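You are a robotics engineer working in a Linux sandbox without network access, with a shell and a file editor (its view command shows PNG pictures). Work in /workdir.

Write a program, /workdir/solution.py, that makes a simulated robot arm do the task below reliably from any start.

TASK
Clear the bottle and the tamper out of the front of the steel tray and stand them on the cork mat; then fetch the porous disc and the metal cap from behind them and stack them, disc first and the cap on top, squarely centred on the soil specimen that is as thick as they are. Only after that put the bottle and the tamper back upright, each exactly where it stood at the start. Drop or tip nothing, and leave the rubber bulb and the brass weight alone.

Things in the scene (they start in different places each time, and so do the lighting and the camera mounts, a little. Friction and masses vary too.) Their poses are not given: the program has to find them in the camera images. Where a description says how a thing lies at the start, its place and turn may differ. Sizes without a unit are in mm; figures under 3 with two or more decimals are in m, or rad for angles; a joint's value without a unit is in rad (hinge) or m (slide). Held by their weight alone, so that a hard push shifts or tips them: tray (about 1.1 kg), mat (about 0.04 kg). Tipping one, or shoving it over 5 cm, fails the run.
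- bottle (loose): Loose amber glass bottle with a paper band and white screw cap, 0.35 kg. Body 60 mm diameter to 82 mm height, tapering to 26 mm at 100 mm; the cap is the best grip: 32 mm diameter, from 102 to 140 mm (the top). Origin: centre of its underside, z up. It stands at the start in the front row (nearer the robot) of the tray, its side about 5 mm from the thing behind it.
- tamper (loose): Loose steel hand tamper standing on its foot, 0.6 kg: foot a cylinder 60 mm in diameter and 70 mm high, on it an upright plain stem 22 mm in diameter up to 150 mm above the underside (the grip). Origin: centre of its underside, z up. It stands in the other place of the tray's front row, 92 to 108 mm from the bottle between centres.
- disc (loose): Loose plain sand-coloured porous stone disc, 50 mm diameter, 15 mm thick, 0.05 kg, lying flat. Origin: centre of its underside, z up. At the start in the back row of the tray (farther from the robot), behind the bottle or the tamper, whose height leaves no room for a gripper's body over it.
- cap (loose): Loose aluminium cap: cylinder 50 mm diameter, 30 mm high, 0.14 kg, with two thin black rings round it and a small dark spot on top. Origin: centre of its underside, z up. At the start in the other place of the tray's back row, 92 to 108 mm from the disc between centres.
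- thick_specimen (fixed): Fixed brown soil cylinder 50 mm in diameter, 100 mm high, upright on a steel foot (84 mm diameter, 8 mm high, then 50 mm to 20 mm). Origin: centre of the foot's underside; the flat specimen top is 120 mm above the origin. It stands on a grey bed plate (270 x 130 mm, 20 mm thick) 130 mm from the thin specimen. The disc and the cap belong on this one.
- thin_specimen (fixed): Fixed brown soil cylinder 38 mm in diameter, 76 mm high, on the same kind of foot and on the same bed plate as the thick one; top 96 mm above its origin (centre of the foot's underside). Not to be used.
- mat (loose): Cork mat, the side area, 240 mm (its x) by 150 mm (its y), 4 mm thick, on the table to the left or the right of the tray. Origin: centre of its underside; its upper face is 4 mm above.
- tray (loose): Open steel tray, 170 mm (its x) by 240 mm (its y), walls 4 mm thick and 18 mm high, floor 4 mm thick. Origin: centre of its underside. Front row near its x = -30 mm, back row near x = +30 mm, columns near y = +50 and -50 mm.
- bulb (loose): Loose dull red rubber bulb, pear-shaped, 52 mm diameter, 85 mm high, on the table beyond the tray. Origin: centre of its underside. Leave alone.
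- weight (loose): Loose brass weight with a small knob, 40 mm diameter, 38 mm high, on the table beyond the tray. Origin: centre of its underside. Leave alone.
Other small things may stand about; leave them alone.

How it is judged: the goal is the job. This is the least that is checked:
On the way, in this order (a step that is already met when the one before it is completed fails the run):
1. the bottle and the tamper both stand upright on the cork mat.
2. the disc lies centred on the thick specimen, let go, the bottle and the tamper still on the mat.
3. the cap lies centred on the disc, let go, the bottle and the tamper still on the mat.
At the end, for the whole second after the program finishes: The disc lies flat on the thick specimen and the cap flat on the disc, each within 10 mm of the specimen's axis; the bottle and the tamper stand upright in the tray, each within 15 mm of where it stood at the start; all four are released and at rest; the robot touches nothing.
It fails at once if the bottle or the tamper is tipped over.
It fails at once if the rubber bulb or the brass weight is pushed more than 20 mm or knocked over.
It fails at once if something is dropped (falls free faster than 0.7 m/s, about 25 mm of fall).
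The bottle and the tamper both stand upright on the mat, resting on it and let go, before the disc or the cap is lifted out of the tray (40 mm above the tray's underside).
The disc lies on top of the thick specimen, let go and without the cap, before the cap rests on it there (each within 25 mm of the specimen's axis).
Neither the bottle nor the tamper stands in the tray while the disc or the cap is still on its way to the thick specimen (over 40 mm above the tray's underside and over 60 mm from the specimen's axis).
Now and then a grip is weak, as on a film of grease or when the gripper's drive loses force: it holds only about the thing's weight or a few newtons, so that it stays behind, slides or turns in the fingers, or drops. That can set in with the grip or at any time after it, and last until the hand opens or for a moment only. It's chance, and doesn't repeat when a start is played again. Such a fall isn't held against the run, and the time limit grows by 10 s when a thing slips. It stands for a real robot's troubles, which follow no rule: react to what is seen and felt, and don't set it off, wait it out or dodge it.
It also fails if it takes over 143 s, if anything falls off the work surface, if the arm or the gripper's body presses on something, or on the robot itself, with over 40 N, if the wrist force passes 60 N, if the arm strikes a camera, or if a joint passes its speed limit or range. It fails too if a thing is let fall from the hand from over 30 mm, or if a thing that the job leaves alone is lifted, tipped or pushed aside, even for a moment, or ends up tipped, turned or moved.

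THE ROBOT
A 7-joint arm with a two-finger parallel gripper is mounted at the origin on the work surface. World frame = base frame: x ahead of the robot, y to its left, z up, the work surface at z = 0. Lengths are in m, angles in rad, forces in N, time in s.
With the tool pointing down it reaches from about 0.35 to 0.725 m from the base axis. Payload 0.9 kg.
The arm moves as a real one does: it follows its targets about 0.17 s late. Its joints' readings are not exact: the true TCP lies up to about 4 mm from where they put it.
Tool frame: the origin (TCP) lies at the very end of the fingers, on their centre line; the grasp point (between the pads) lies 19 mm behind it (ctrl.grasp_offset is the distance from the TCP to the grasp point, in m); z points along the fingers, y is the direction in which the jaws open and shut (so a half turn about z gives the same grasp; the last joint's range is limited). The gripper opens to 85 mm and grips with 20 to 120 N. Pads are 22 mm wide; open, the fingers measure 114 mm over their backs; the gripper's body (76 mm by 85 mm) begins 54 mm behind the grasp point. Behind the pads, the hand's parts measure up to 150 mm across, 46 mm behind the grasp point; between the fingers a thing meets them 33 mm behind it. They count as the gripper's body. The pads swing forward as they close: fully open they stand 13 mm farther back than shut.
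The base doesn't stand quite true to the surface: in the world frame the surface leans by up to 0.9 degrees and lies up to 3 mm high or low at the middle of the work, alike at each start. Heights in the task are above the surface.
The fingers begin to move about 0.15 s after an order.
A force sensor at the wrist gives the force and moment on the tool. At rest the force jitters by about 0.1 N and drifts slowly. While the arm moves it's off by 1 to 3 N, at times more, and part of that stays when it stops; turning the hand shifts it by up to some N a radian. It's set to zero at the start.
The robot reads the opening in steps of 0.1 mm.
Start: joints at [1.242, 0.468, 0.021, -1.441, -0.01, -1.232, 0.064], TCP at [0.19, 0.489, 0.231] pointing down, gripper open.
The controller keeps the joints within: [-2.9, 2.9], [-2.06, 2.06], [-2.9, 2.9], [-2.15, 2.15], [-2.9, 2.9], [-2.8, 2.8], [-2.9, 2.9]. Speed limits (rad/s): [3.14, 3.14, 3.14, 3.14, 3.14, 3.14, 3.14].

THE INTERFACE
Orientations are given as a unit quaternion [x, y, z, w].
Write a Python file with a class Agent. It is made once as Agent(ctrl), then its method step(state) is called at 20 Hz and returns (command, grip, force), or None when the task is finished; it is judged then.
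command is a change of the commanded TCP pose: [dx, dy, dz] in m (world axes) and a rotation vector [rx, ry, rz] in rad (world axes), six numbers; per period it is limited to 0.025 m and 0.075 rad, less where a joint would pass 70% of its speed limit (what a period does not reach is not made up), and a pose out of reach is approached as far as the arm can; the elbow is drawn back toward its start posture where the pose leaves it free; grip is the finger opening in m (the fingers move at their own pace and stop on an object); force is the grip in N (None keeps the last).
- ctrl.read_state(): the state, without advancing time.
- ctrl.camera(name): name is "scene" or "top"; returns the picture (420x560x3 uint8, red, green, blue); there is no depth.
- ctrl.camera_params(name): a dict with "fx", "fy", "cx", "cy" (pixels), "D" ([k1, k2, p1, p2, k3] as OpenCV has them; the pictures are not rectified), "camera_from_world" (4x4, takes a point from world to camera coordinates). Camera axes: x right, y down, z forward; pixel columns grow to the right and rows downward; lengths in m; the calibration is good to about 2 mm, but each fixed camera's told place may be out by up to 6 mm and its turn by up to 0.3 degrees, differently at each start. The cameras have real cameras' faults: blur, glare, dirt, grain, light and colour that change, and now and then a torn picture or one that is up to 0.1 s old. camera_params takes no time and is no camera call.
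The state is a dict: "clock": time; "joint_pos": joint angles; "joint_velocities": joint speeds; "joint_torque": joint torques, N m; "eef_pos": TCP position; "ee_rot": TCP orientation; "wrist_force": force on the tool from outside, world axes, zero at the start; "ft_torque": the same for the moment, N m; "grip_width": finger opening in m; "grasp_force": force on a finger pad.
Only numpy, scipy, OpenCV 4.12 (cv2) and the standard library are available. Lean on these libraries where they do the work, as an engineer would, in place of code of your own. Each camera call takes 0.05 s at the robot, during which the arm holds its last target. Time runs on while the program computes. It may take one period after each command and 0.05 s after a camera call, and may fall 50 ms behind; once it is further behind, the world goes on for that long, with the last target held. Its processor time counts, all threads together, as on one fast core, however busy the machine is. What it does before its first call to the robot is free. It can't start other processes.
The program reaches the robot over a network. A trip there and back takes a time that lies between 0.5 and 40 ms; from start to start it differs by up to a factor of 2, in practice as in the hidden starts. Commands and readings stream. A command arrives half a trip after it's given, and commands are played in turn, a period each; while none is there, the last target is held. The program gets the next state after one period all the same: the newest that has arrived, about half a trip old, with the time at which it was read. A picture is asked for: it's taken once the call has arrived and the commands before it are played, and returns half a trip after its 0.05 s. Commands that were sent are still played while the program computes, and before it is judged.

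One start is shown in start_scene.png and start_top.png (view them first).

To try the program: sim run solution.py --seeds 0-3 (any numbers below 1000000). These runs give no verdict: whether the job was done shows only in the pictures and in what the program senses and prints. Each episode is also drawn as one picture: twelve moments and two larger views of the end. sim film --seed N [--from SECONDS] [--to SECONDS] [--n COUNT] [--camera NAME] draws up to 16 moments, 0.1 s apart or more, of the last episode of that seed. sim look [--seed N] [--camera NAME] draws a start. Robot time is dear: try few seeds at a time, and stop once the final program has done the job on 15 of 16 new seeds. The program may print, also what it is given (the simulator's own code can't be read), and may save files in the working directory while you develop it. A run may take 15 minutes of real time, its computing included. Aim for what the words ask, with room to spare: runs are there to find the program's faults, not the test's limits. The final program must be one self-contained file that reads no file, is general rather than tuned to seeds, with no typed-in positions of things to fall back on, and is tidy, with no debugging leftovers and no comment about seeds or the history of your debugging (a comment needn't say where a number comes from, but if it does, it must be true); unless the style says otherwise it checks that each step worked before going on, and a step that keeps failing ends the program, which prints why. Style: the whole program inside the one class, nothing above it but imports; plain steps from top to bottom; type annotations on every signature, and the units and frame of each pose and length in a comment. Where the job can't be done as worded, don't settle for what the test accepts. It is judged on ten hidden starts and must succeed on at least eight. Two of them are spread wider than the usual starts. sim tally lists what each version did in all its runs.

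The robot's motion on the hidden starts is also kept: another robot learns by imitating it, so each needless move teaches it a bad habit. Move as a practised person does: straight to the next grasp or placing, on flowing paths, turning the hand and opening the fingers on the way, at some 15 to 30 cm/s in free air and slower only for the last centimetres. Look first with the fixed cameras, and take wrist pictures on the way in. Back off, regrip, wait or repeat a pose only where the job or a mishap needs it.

View /workdir/start_scene.png

View /workdir/start_top.png

```bash
cd /workdir; ls -la; sim --help; sim run --help; sim look --help; sim film --help; nproc; python3 -V; python3 -c "import scipy,cv2,numpy;print(scipy.__version__,numpy.__version__)"
```

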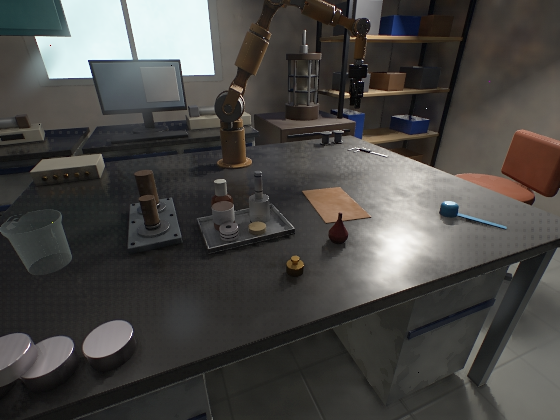

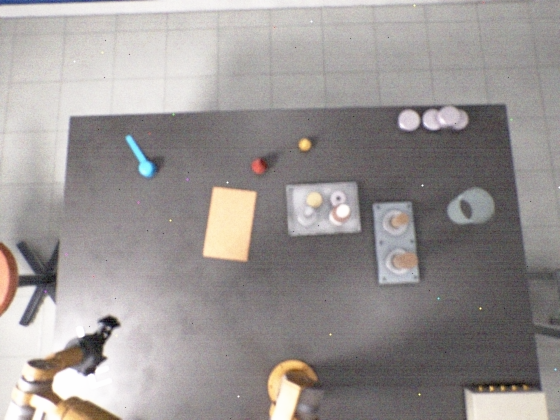

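```text
total 676
drwxr-xr-x  3 agent agent   4096 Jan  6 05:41 .
drwxr-xr-x 23 root  root    4096 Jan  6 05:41 ..
drwxr-xr-x  2 agent agent   4096 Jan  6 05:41 pics
-rw-r--r--  1 agent agent 284188 Jan  1  1970 start_scene.png
-rw-r--r--  1 agent agent 389597 Jan  1  1970 start_top.png
usage: sim [-h] {run,look,film,tally} ...

positional arguments:
  {run,look,film,tally}

options:
  -h, --help            show this help message and exit
usage: sim run [-h] [--seeds SEEDS] [--film] program

positional arguments:
  program

options:
  -h, --help     show this help message and exit
  --seeds SEEDS
  --film
usage: sim look [-h] [--seed SEED] [--camera CAMERA]

options:
  -h, --help       show this help message and exit
  --seed SEED
  --camera CAMERA
usage: sim film [-h] [--seed SEED] [--from START] [--to STOP] [--n N]
                [--camera CAMERA]

options:
  -h, --help       show this help message and exit
  --seed SEED
  --from START
  --to STOP
  --n N
  --camera CAMERA
4
Python 3.13.15
1.16.1 2.3.5
```

```bash
cd /workdir; mkdir -p data; cat > grab.py <<'E'
import numpy as np, pickle, os, time
class Agent:
    def __init__(s, ctrl):
        s.c=ctrl
    def step(s, st):
        c=s.c
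        d={'state':st,'go':c.grasp_offset}
        for n in ('scene','top'):
            d[n+'_p']=c.camera_params(n)
            d[n]=[c.camera(n) for _ in range(7)]
        k=len(os.listdir('/workdir/data'))
        nm='/workdir/data/%d.pkl'%time.time_ns()
        pickle.dump(d,open(nm,'wb'))
        print(nm, c.read_state()['clock'])
        if k==0: print(st,d['scene_p'],d['top_p'],[a for a in dir(c) if a[0]!='_'])
        return None
E
time sim run grab.py --seeds 0-3; ls data pics
```

```text
seed 0: ran (2.28 s)
  peaks (forces smoothed over 0.04 s; joint_speed as a share of its limit): {'wrist_N': 0.06, 'joint_speed': 0.0}
  printed:
    /workdir/data/1799214858096508671.pkl 0.975
seed 1: ran (2.32 s)
  peaks (forces smoothed over 0.04 s; joint_speed as a share of its limit): {'wrist_N': 0.06, 'joint_speed': 0.0}
  printed:
    /workdir/data/1799214858687744280.pkl 1.0083
seed 2: ran (2.24 s)
  peaks (forces smoothed over 0.04 s; joint_speed as a share of its limit): {'wrist_N': 0.06, 'joint_speed': 0.0}
  printed:
    /workdir/data/1799214857601670408.pkl 0.9333
    {'clock': 0.0, 'joint_pos': array([ 1.24241689,  0.46904049,  0.02056668, -1.44211811, -0.00968474,
           -1.23199557,  0.06440146]), 'joint_velocities': array([ 5.07281429e-04,  1.47934823e-04,  2.27812734e-04, -5.67679480e-04,
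            5.10277495e-04, -6.33539131e-05, -3.19280511e-05]), 'joint_torque': array([-2.25277996e-01, -2.73396858e+01, -1.02745533e+00,  8.26645252e+00,
           -5.12152266e-01,  1.25603932e-02, -2.15999309e-03]), 'eef_pos': array([0.1900286 , 0.48902563, 0.23068011]), 'ee_rot': array([ 8.25308035e-01,  5.64682306e-01, -6.26686175e-04,  3.84466579e-04]), 'wrist_force': array([0., 0., 0.]), 'ft_torque': array([ 0.00053082,  0.00276934, -0.00150828]), 'grasp_force': 0.0, 'grip_width': 0.085408} {'fx': 294.62222222222226, 'fy': 294.62222222222226, 'cx': 279.5, 'cy': 209.5, 'D': array([ 0.003 , -0.0001,  0.    ,  0.    ,  0.    ]), 'camera_from_world': array([[ 0.37704005,  0.92581421, -0.02662412, -0.20949499],
           [ 0.41446979, -0.19436115, -0.8890661 , -0.21158155],
           [-0.82828473,  0.32417863, -0.45700396,  1.34817545],
           [ 0.        ,  0.        ,  0.        ,  1.        ]])} {'fx': 380.52, 'fy': 380.03, 'cx': 282.44875, 'cy': 209.47375, 'D': array([-5.412e-02,  6.110e-02, -9.800e-04, -9.000e-05, -2.060e-02]), 'camera_from_world': array([[ 0.01467316, -0.9995293 ,  0.02694202, -0.01724751],
           [-0.98607377, -0.0189293 , -0.1652277 ,  0.58444491],
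           [ 0.16565993, -0.02414241, -0.98588738,  1.24634395],
           [ 0.        ,  0.        ,  0.        ,  1.        ]])} ['PlanningError', 'camera', 'camera_params', 'grasp_offset', 'read_state']
seed 3: ran (2.38 s)
  peaks (forces smoothed over 0.04 s; joint_speed as a share of its limit): {'wrist_N': 0.06, 'joint_speed': 0.0}
  printed:
    /workdir/data/1799214858076775453.pkl 1.075
4 run
data:
1799214857601670408.pkl
1799214858076775453.pkl
1799214858096508671.pkl
1799214858687744280.pkl

pics:

real	0m8.762s
user	0m0.026s
sys	0m0.000s
```

```bash
cd /workdir/data; mv 1799214858096508671.pkl 0.pkl; mv 1799214858687744280.pkl 1.pkl; mv 1799214857601670408.pkl 2.pkl; mv 1799214858076775453.pkl 3.pkl; cd ..
cat > v.py <<'E'
import pickle,numpy as np,cv2,sys
np.set_printoptions(precision=3,suppress=True)
rows=[];full=[]
for s in sys.argv[1:]:
    d=pickle.load(open(f'data/{s}.pkl','rb'))
    r=[];f=[]
    for n in('scene','top'):
        T=d[n+'_p']['camera_from_world']; print(s,n,np.linalg.inv(T)[:3,3],d[n+'_p']['fx'],[round(i.mean(),1) for i in d[n]],d['go'])
        im=np.median(d[n],0).astype(np.uint8); f.append(im)
    full.append(np.hstack(f))
cv2.imwrite('a.png',np.vstack(full))
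E
python3 v.py 0 1 2 3
```

View /workdir/a.png

```text
0 scene [ 1.264 -0.29   0.437] 294.62222222222226 [np.float64(109.6), np.float64(116.9), np.float64(110.6), np.float64(117.1), np.float64(111.1), np.float64(115.3), np.float64(116.7)] 0.0187
0 top [ 0.376 -0.004  1.299] 380.52 [np.float64(153.9), np.float64(153.9), np.float64(153.2), np.float64(153.9), np.float64(153.9), np.float64(153.6), np.float64(153.9)] 0.0187
1 scene [ 1.267 -0.312  0.399] 294.62222222222226 [np.float64(126.5), np.float64(127.8), np.float64(126.3), np.float64(127.0), np.float64(127.4), np.float64(126.6), np.float64(127.7)] 0.0187
1 top [0.359 0.007 1.321] 380.52 [np.float64(161.4), np.float64(165.0), np.float64(166.1), np.float64(165.0), np.float64(163.8), np.float64(166.6), np.float64(165.0)] 0.0187
2 scene [ 1.283 -0.284  0.422] 294.62222222222226 [np.float64(55.6), np.float64(55.6), np.float64(56.0), np.float64(55.3), np.float64(56.2), np.float64(55.1), np.float64(56.3)] 0.0187
2 top [0.37  0.024 1.326] 380.52 [np.float64(146.2), np.float64(143.5), np.float64(143.5), np.float64(143.8), np.float64(142.8), np.float64(149.8), np.float64(141.1)] 0.0187
3 scene [ 1.283 -0.3    0.424] 294.62222222222226 [np.float64(126.2), np.float64(124.0), np.float64(124.9), np.float64(125.7), np.float64(124.2), np.float64(125.8), np.float64(125.1)] 0.0187
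3 top [0.383 0.007 1.327] 380.52 [np.float64(150.7), np.float64(149.9), np.float64(147.1), np.float64(150.7), np.float64(150.9), np.float64(148.6), np.float64(149.4)] 0.0187
```

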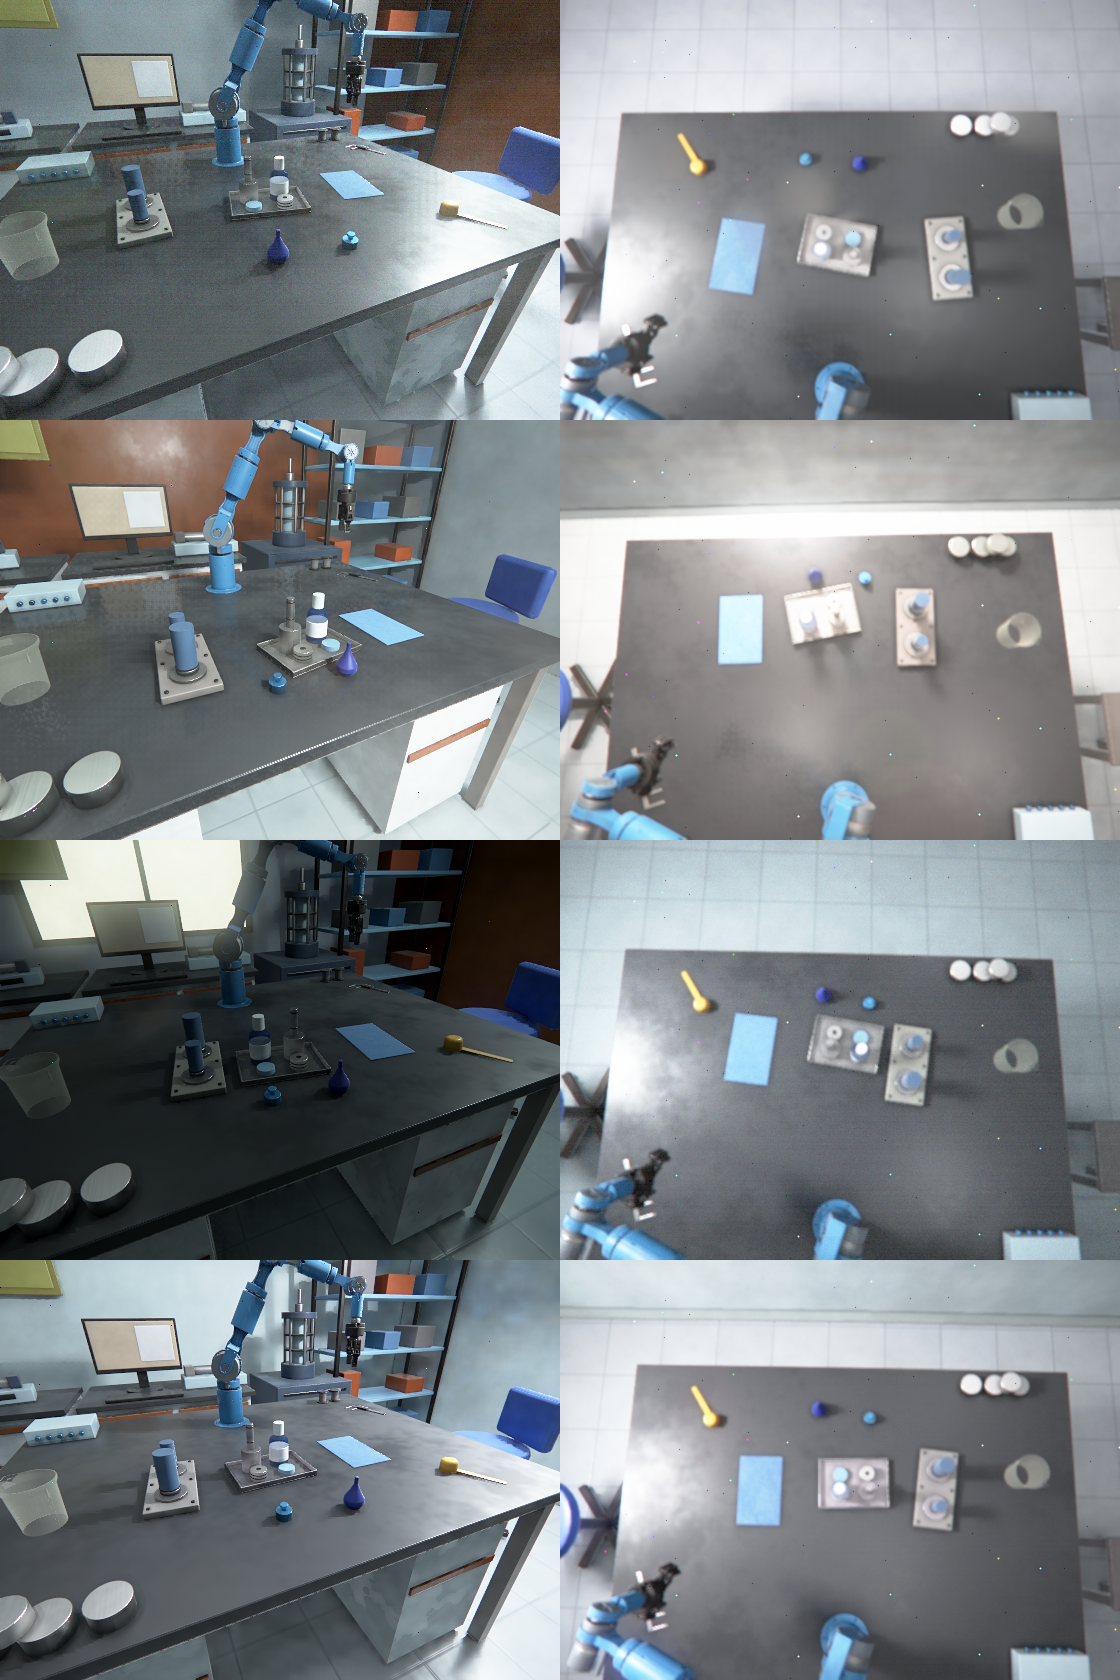

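```bash
cd /workdir; sed -i 's/range(7)/range(5)/' grab.py
cat > ren.py <<'E'
import sys,re,os
t=sys.stdin.read()
for m in re.finditer(r'seed (\d+):.*?(/workdir/data/\d+\.pkl)',t,re.S): os.rename(m[2],f'/workdir/data/{m[1]}.pkl')
E
sim run grab.py --seeds 4-19 | python3 ren.py; ls data
cat > v.py <<'E'
import pickle,numpy as np,cv2,sys
rows=[]
for s in sys.argv[1:]:
    d=pickle.load(open(f'data/{s}.pkl','rb'))
    a=np.median(d['scene'],0).astype(np.uint8)[135:315,70:450]
    b=np.median(d['top'],0).astype(np.uint8)[130:310,100:480]
    rows.append(cv2.resize(np.hstack([a,b]),None,fx=1.6,fy=1.6,interpolation=cv2.INTER_CUBIC))
cv2.imwrite('a%s.png'%sys.argv[1],np.vstack(rows)[...,::-1])
E
python3 v.py 4 5 6 7 8; python3 v.py 9 10 11 12 13;python3 v.py 14 15 16 17 18 19
```

View /workdir/a4.png

View /workdir/a9.png

View /workdir/a14.png

```text
0.pkl
1.pkl
10.pkl
11.pkl
12.pkl
13.pkl
14.pkl
15.pkl
16.pkl
17.pkl
18.pkl
19.pkl
2.pkl
3.pkl
4.pkl
5.pkl
6.pkl
7.pkl
8.pkl
9.pkl
```

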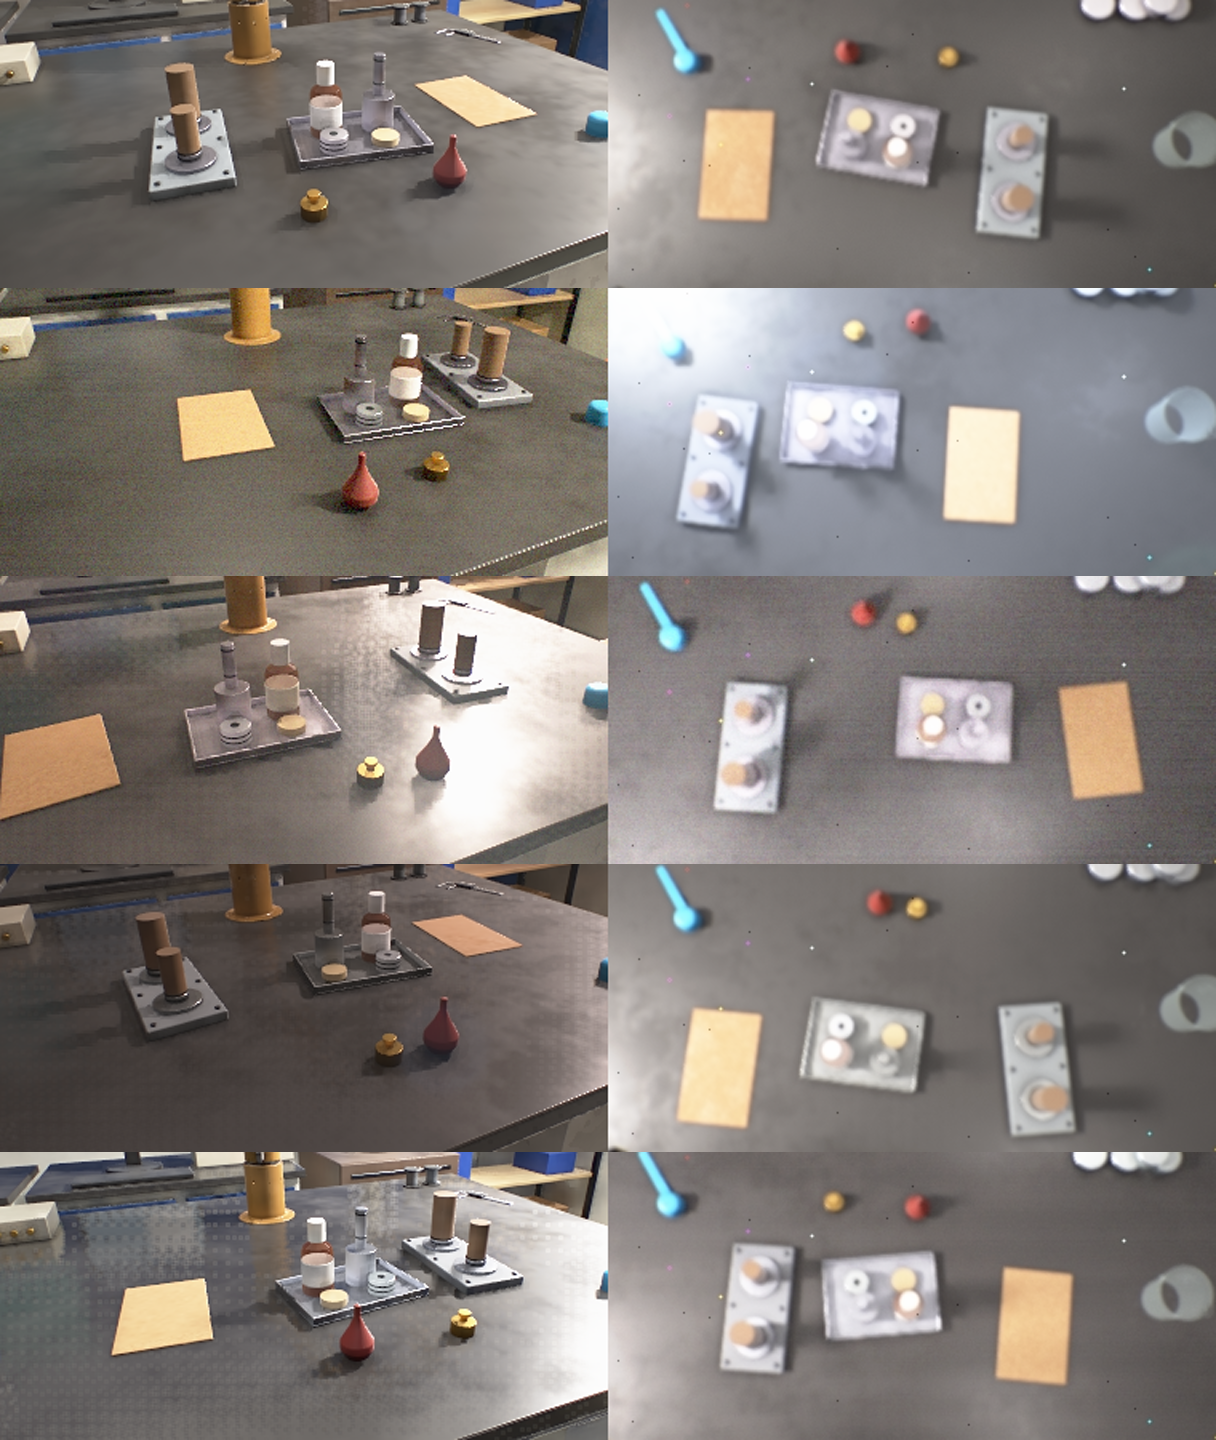

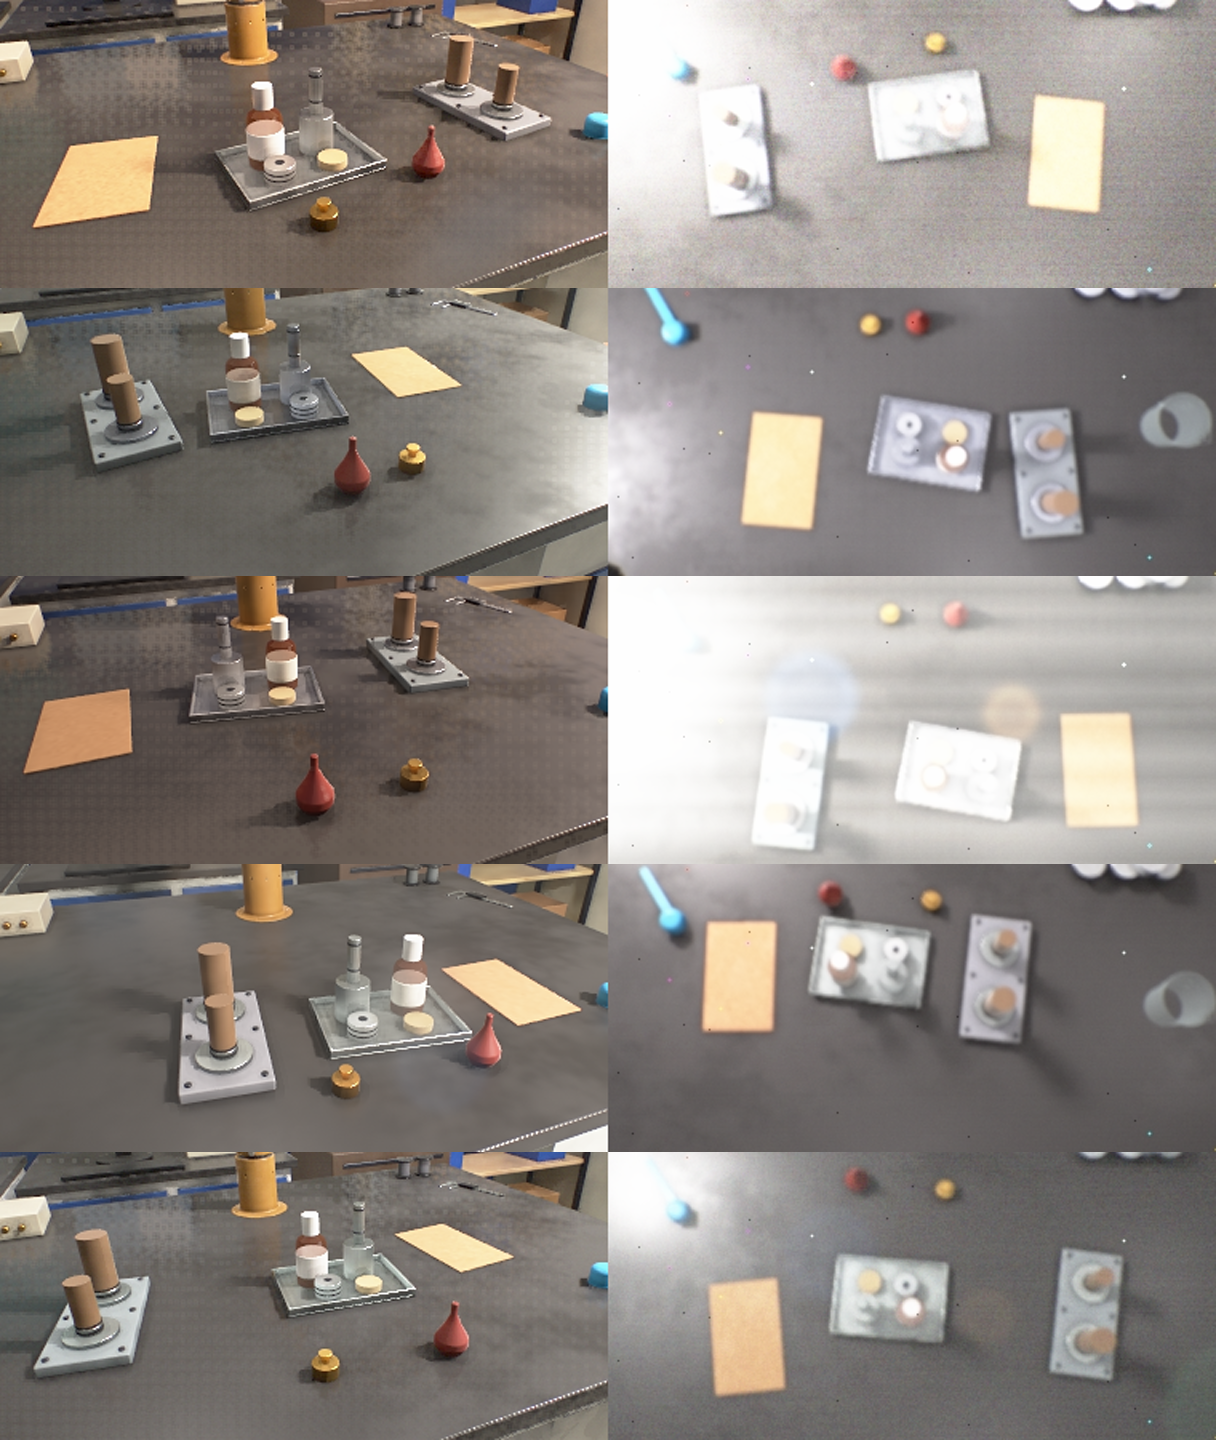

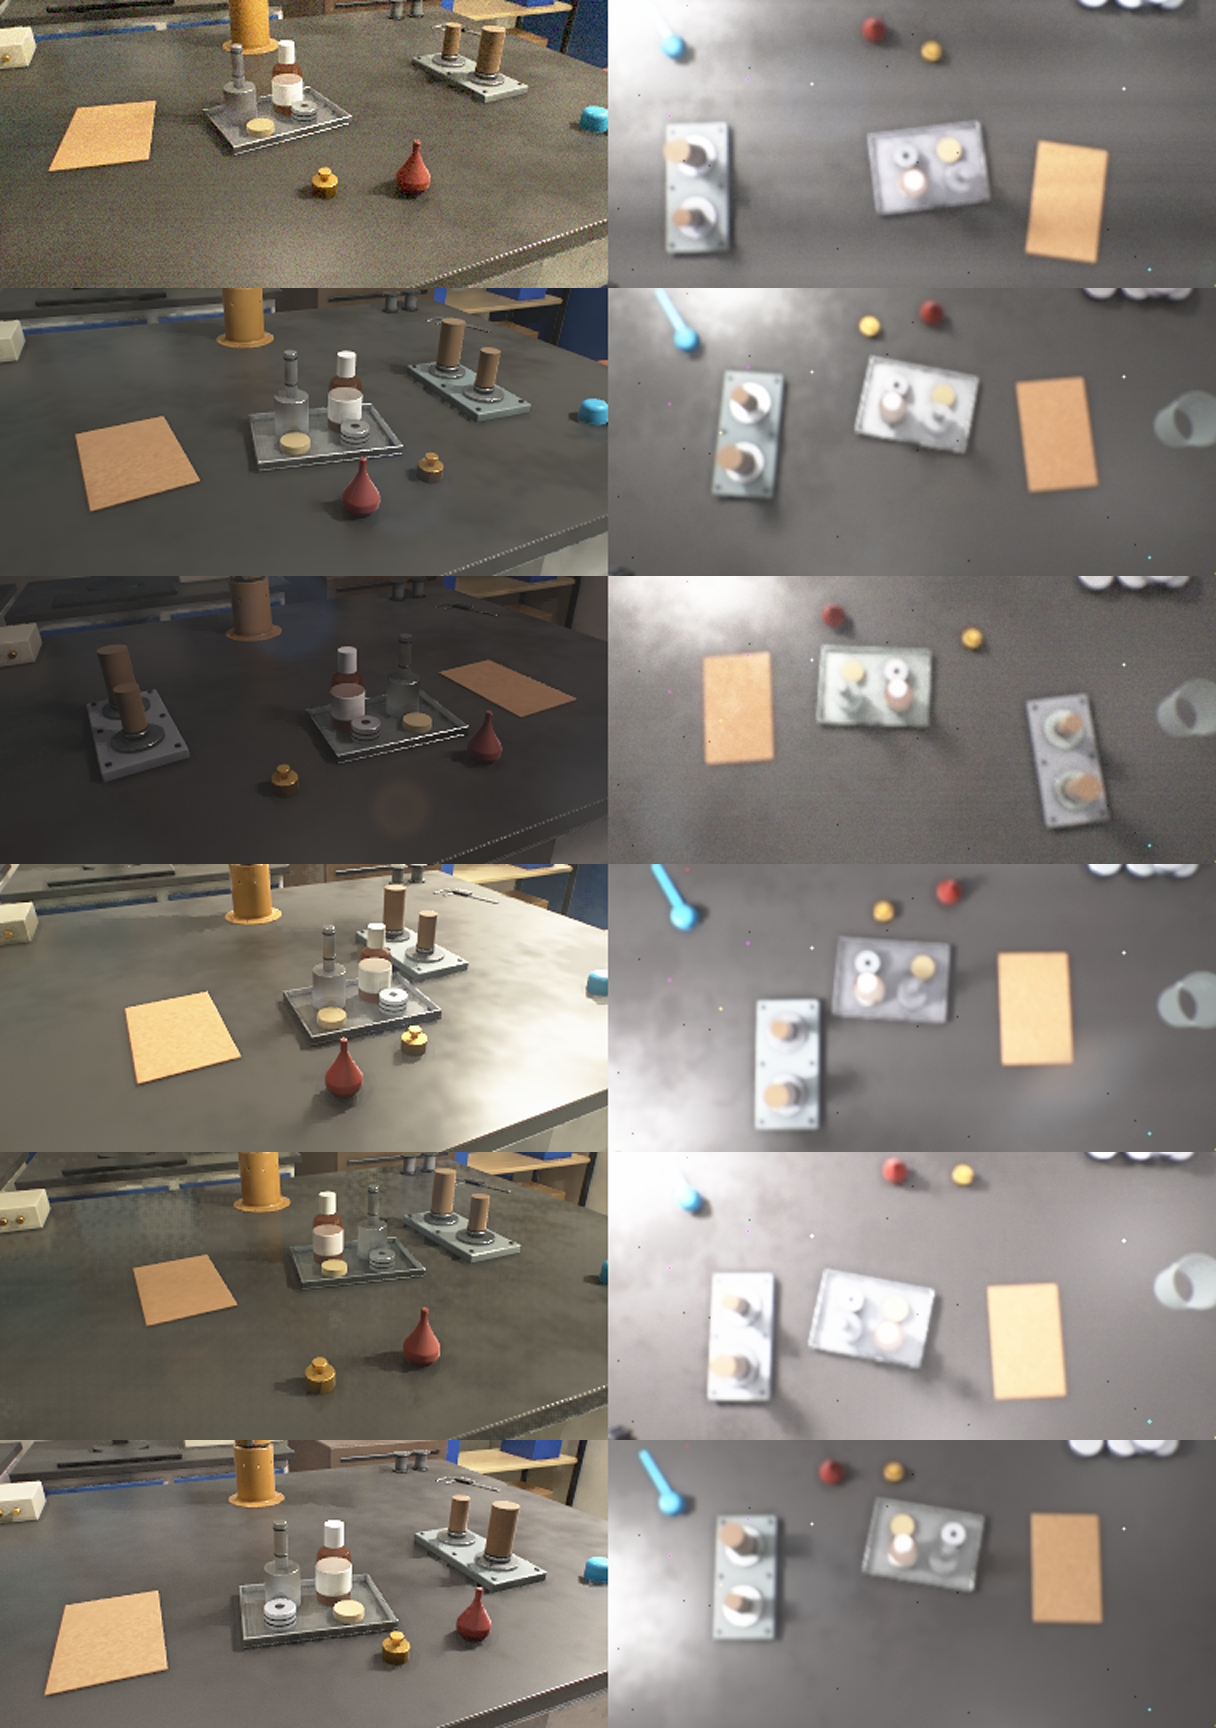

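```bash
cd /workdir; cat > z.py <<'E'
import pickle,numpy as np,cv2
def crop(s,n,x,y,w=130,h=100,k=5):
    d=pickle.load(open(f'data/{s}.pkl','rb'))
    return cv2.resize(np.mean(d[n],0).astype(np.uint8)[y:y+h,x:x+w],None,fx=k,fy=k,interpolation=cv2.INTER_CUBIC)
cv2.imwrite('a.png',np.vstack([np.hstack([crop(12,'scene',250,165),crop(19,'scene',310,150)]),np.hstack([crop(12,'scene',170,85),crop(12,'scene',300,20)]),np.hstack([crop(12,'top',220,320),crop(3,'top',20,290)])])[...,::-1])
E
python3 z.py
```

View /workdir/a.png

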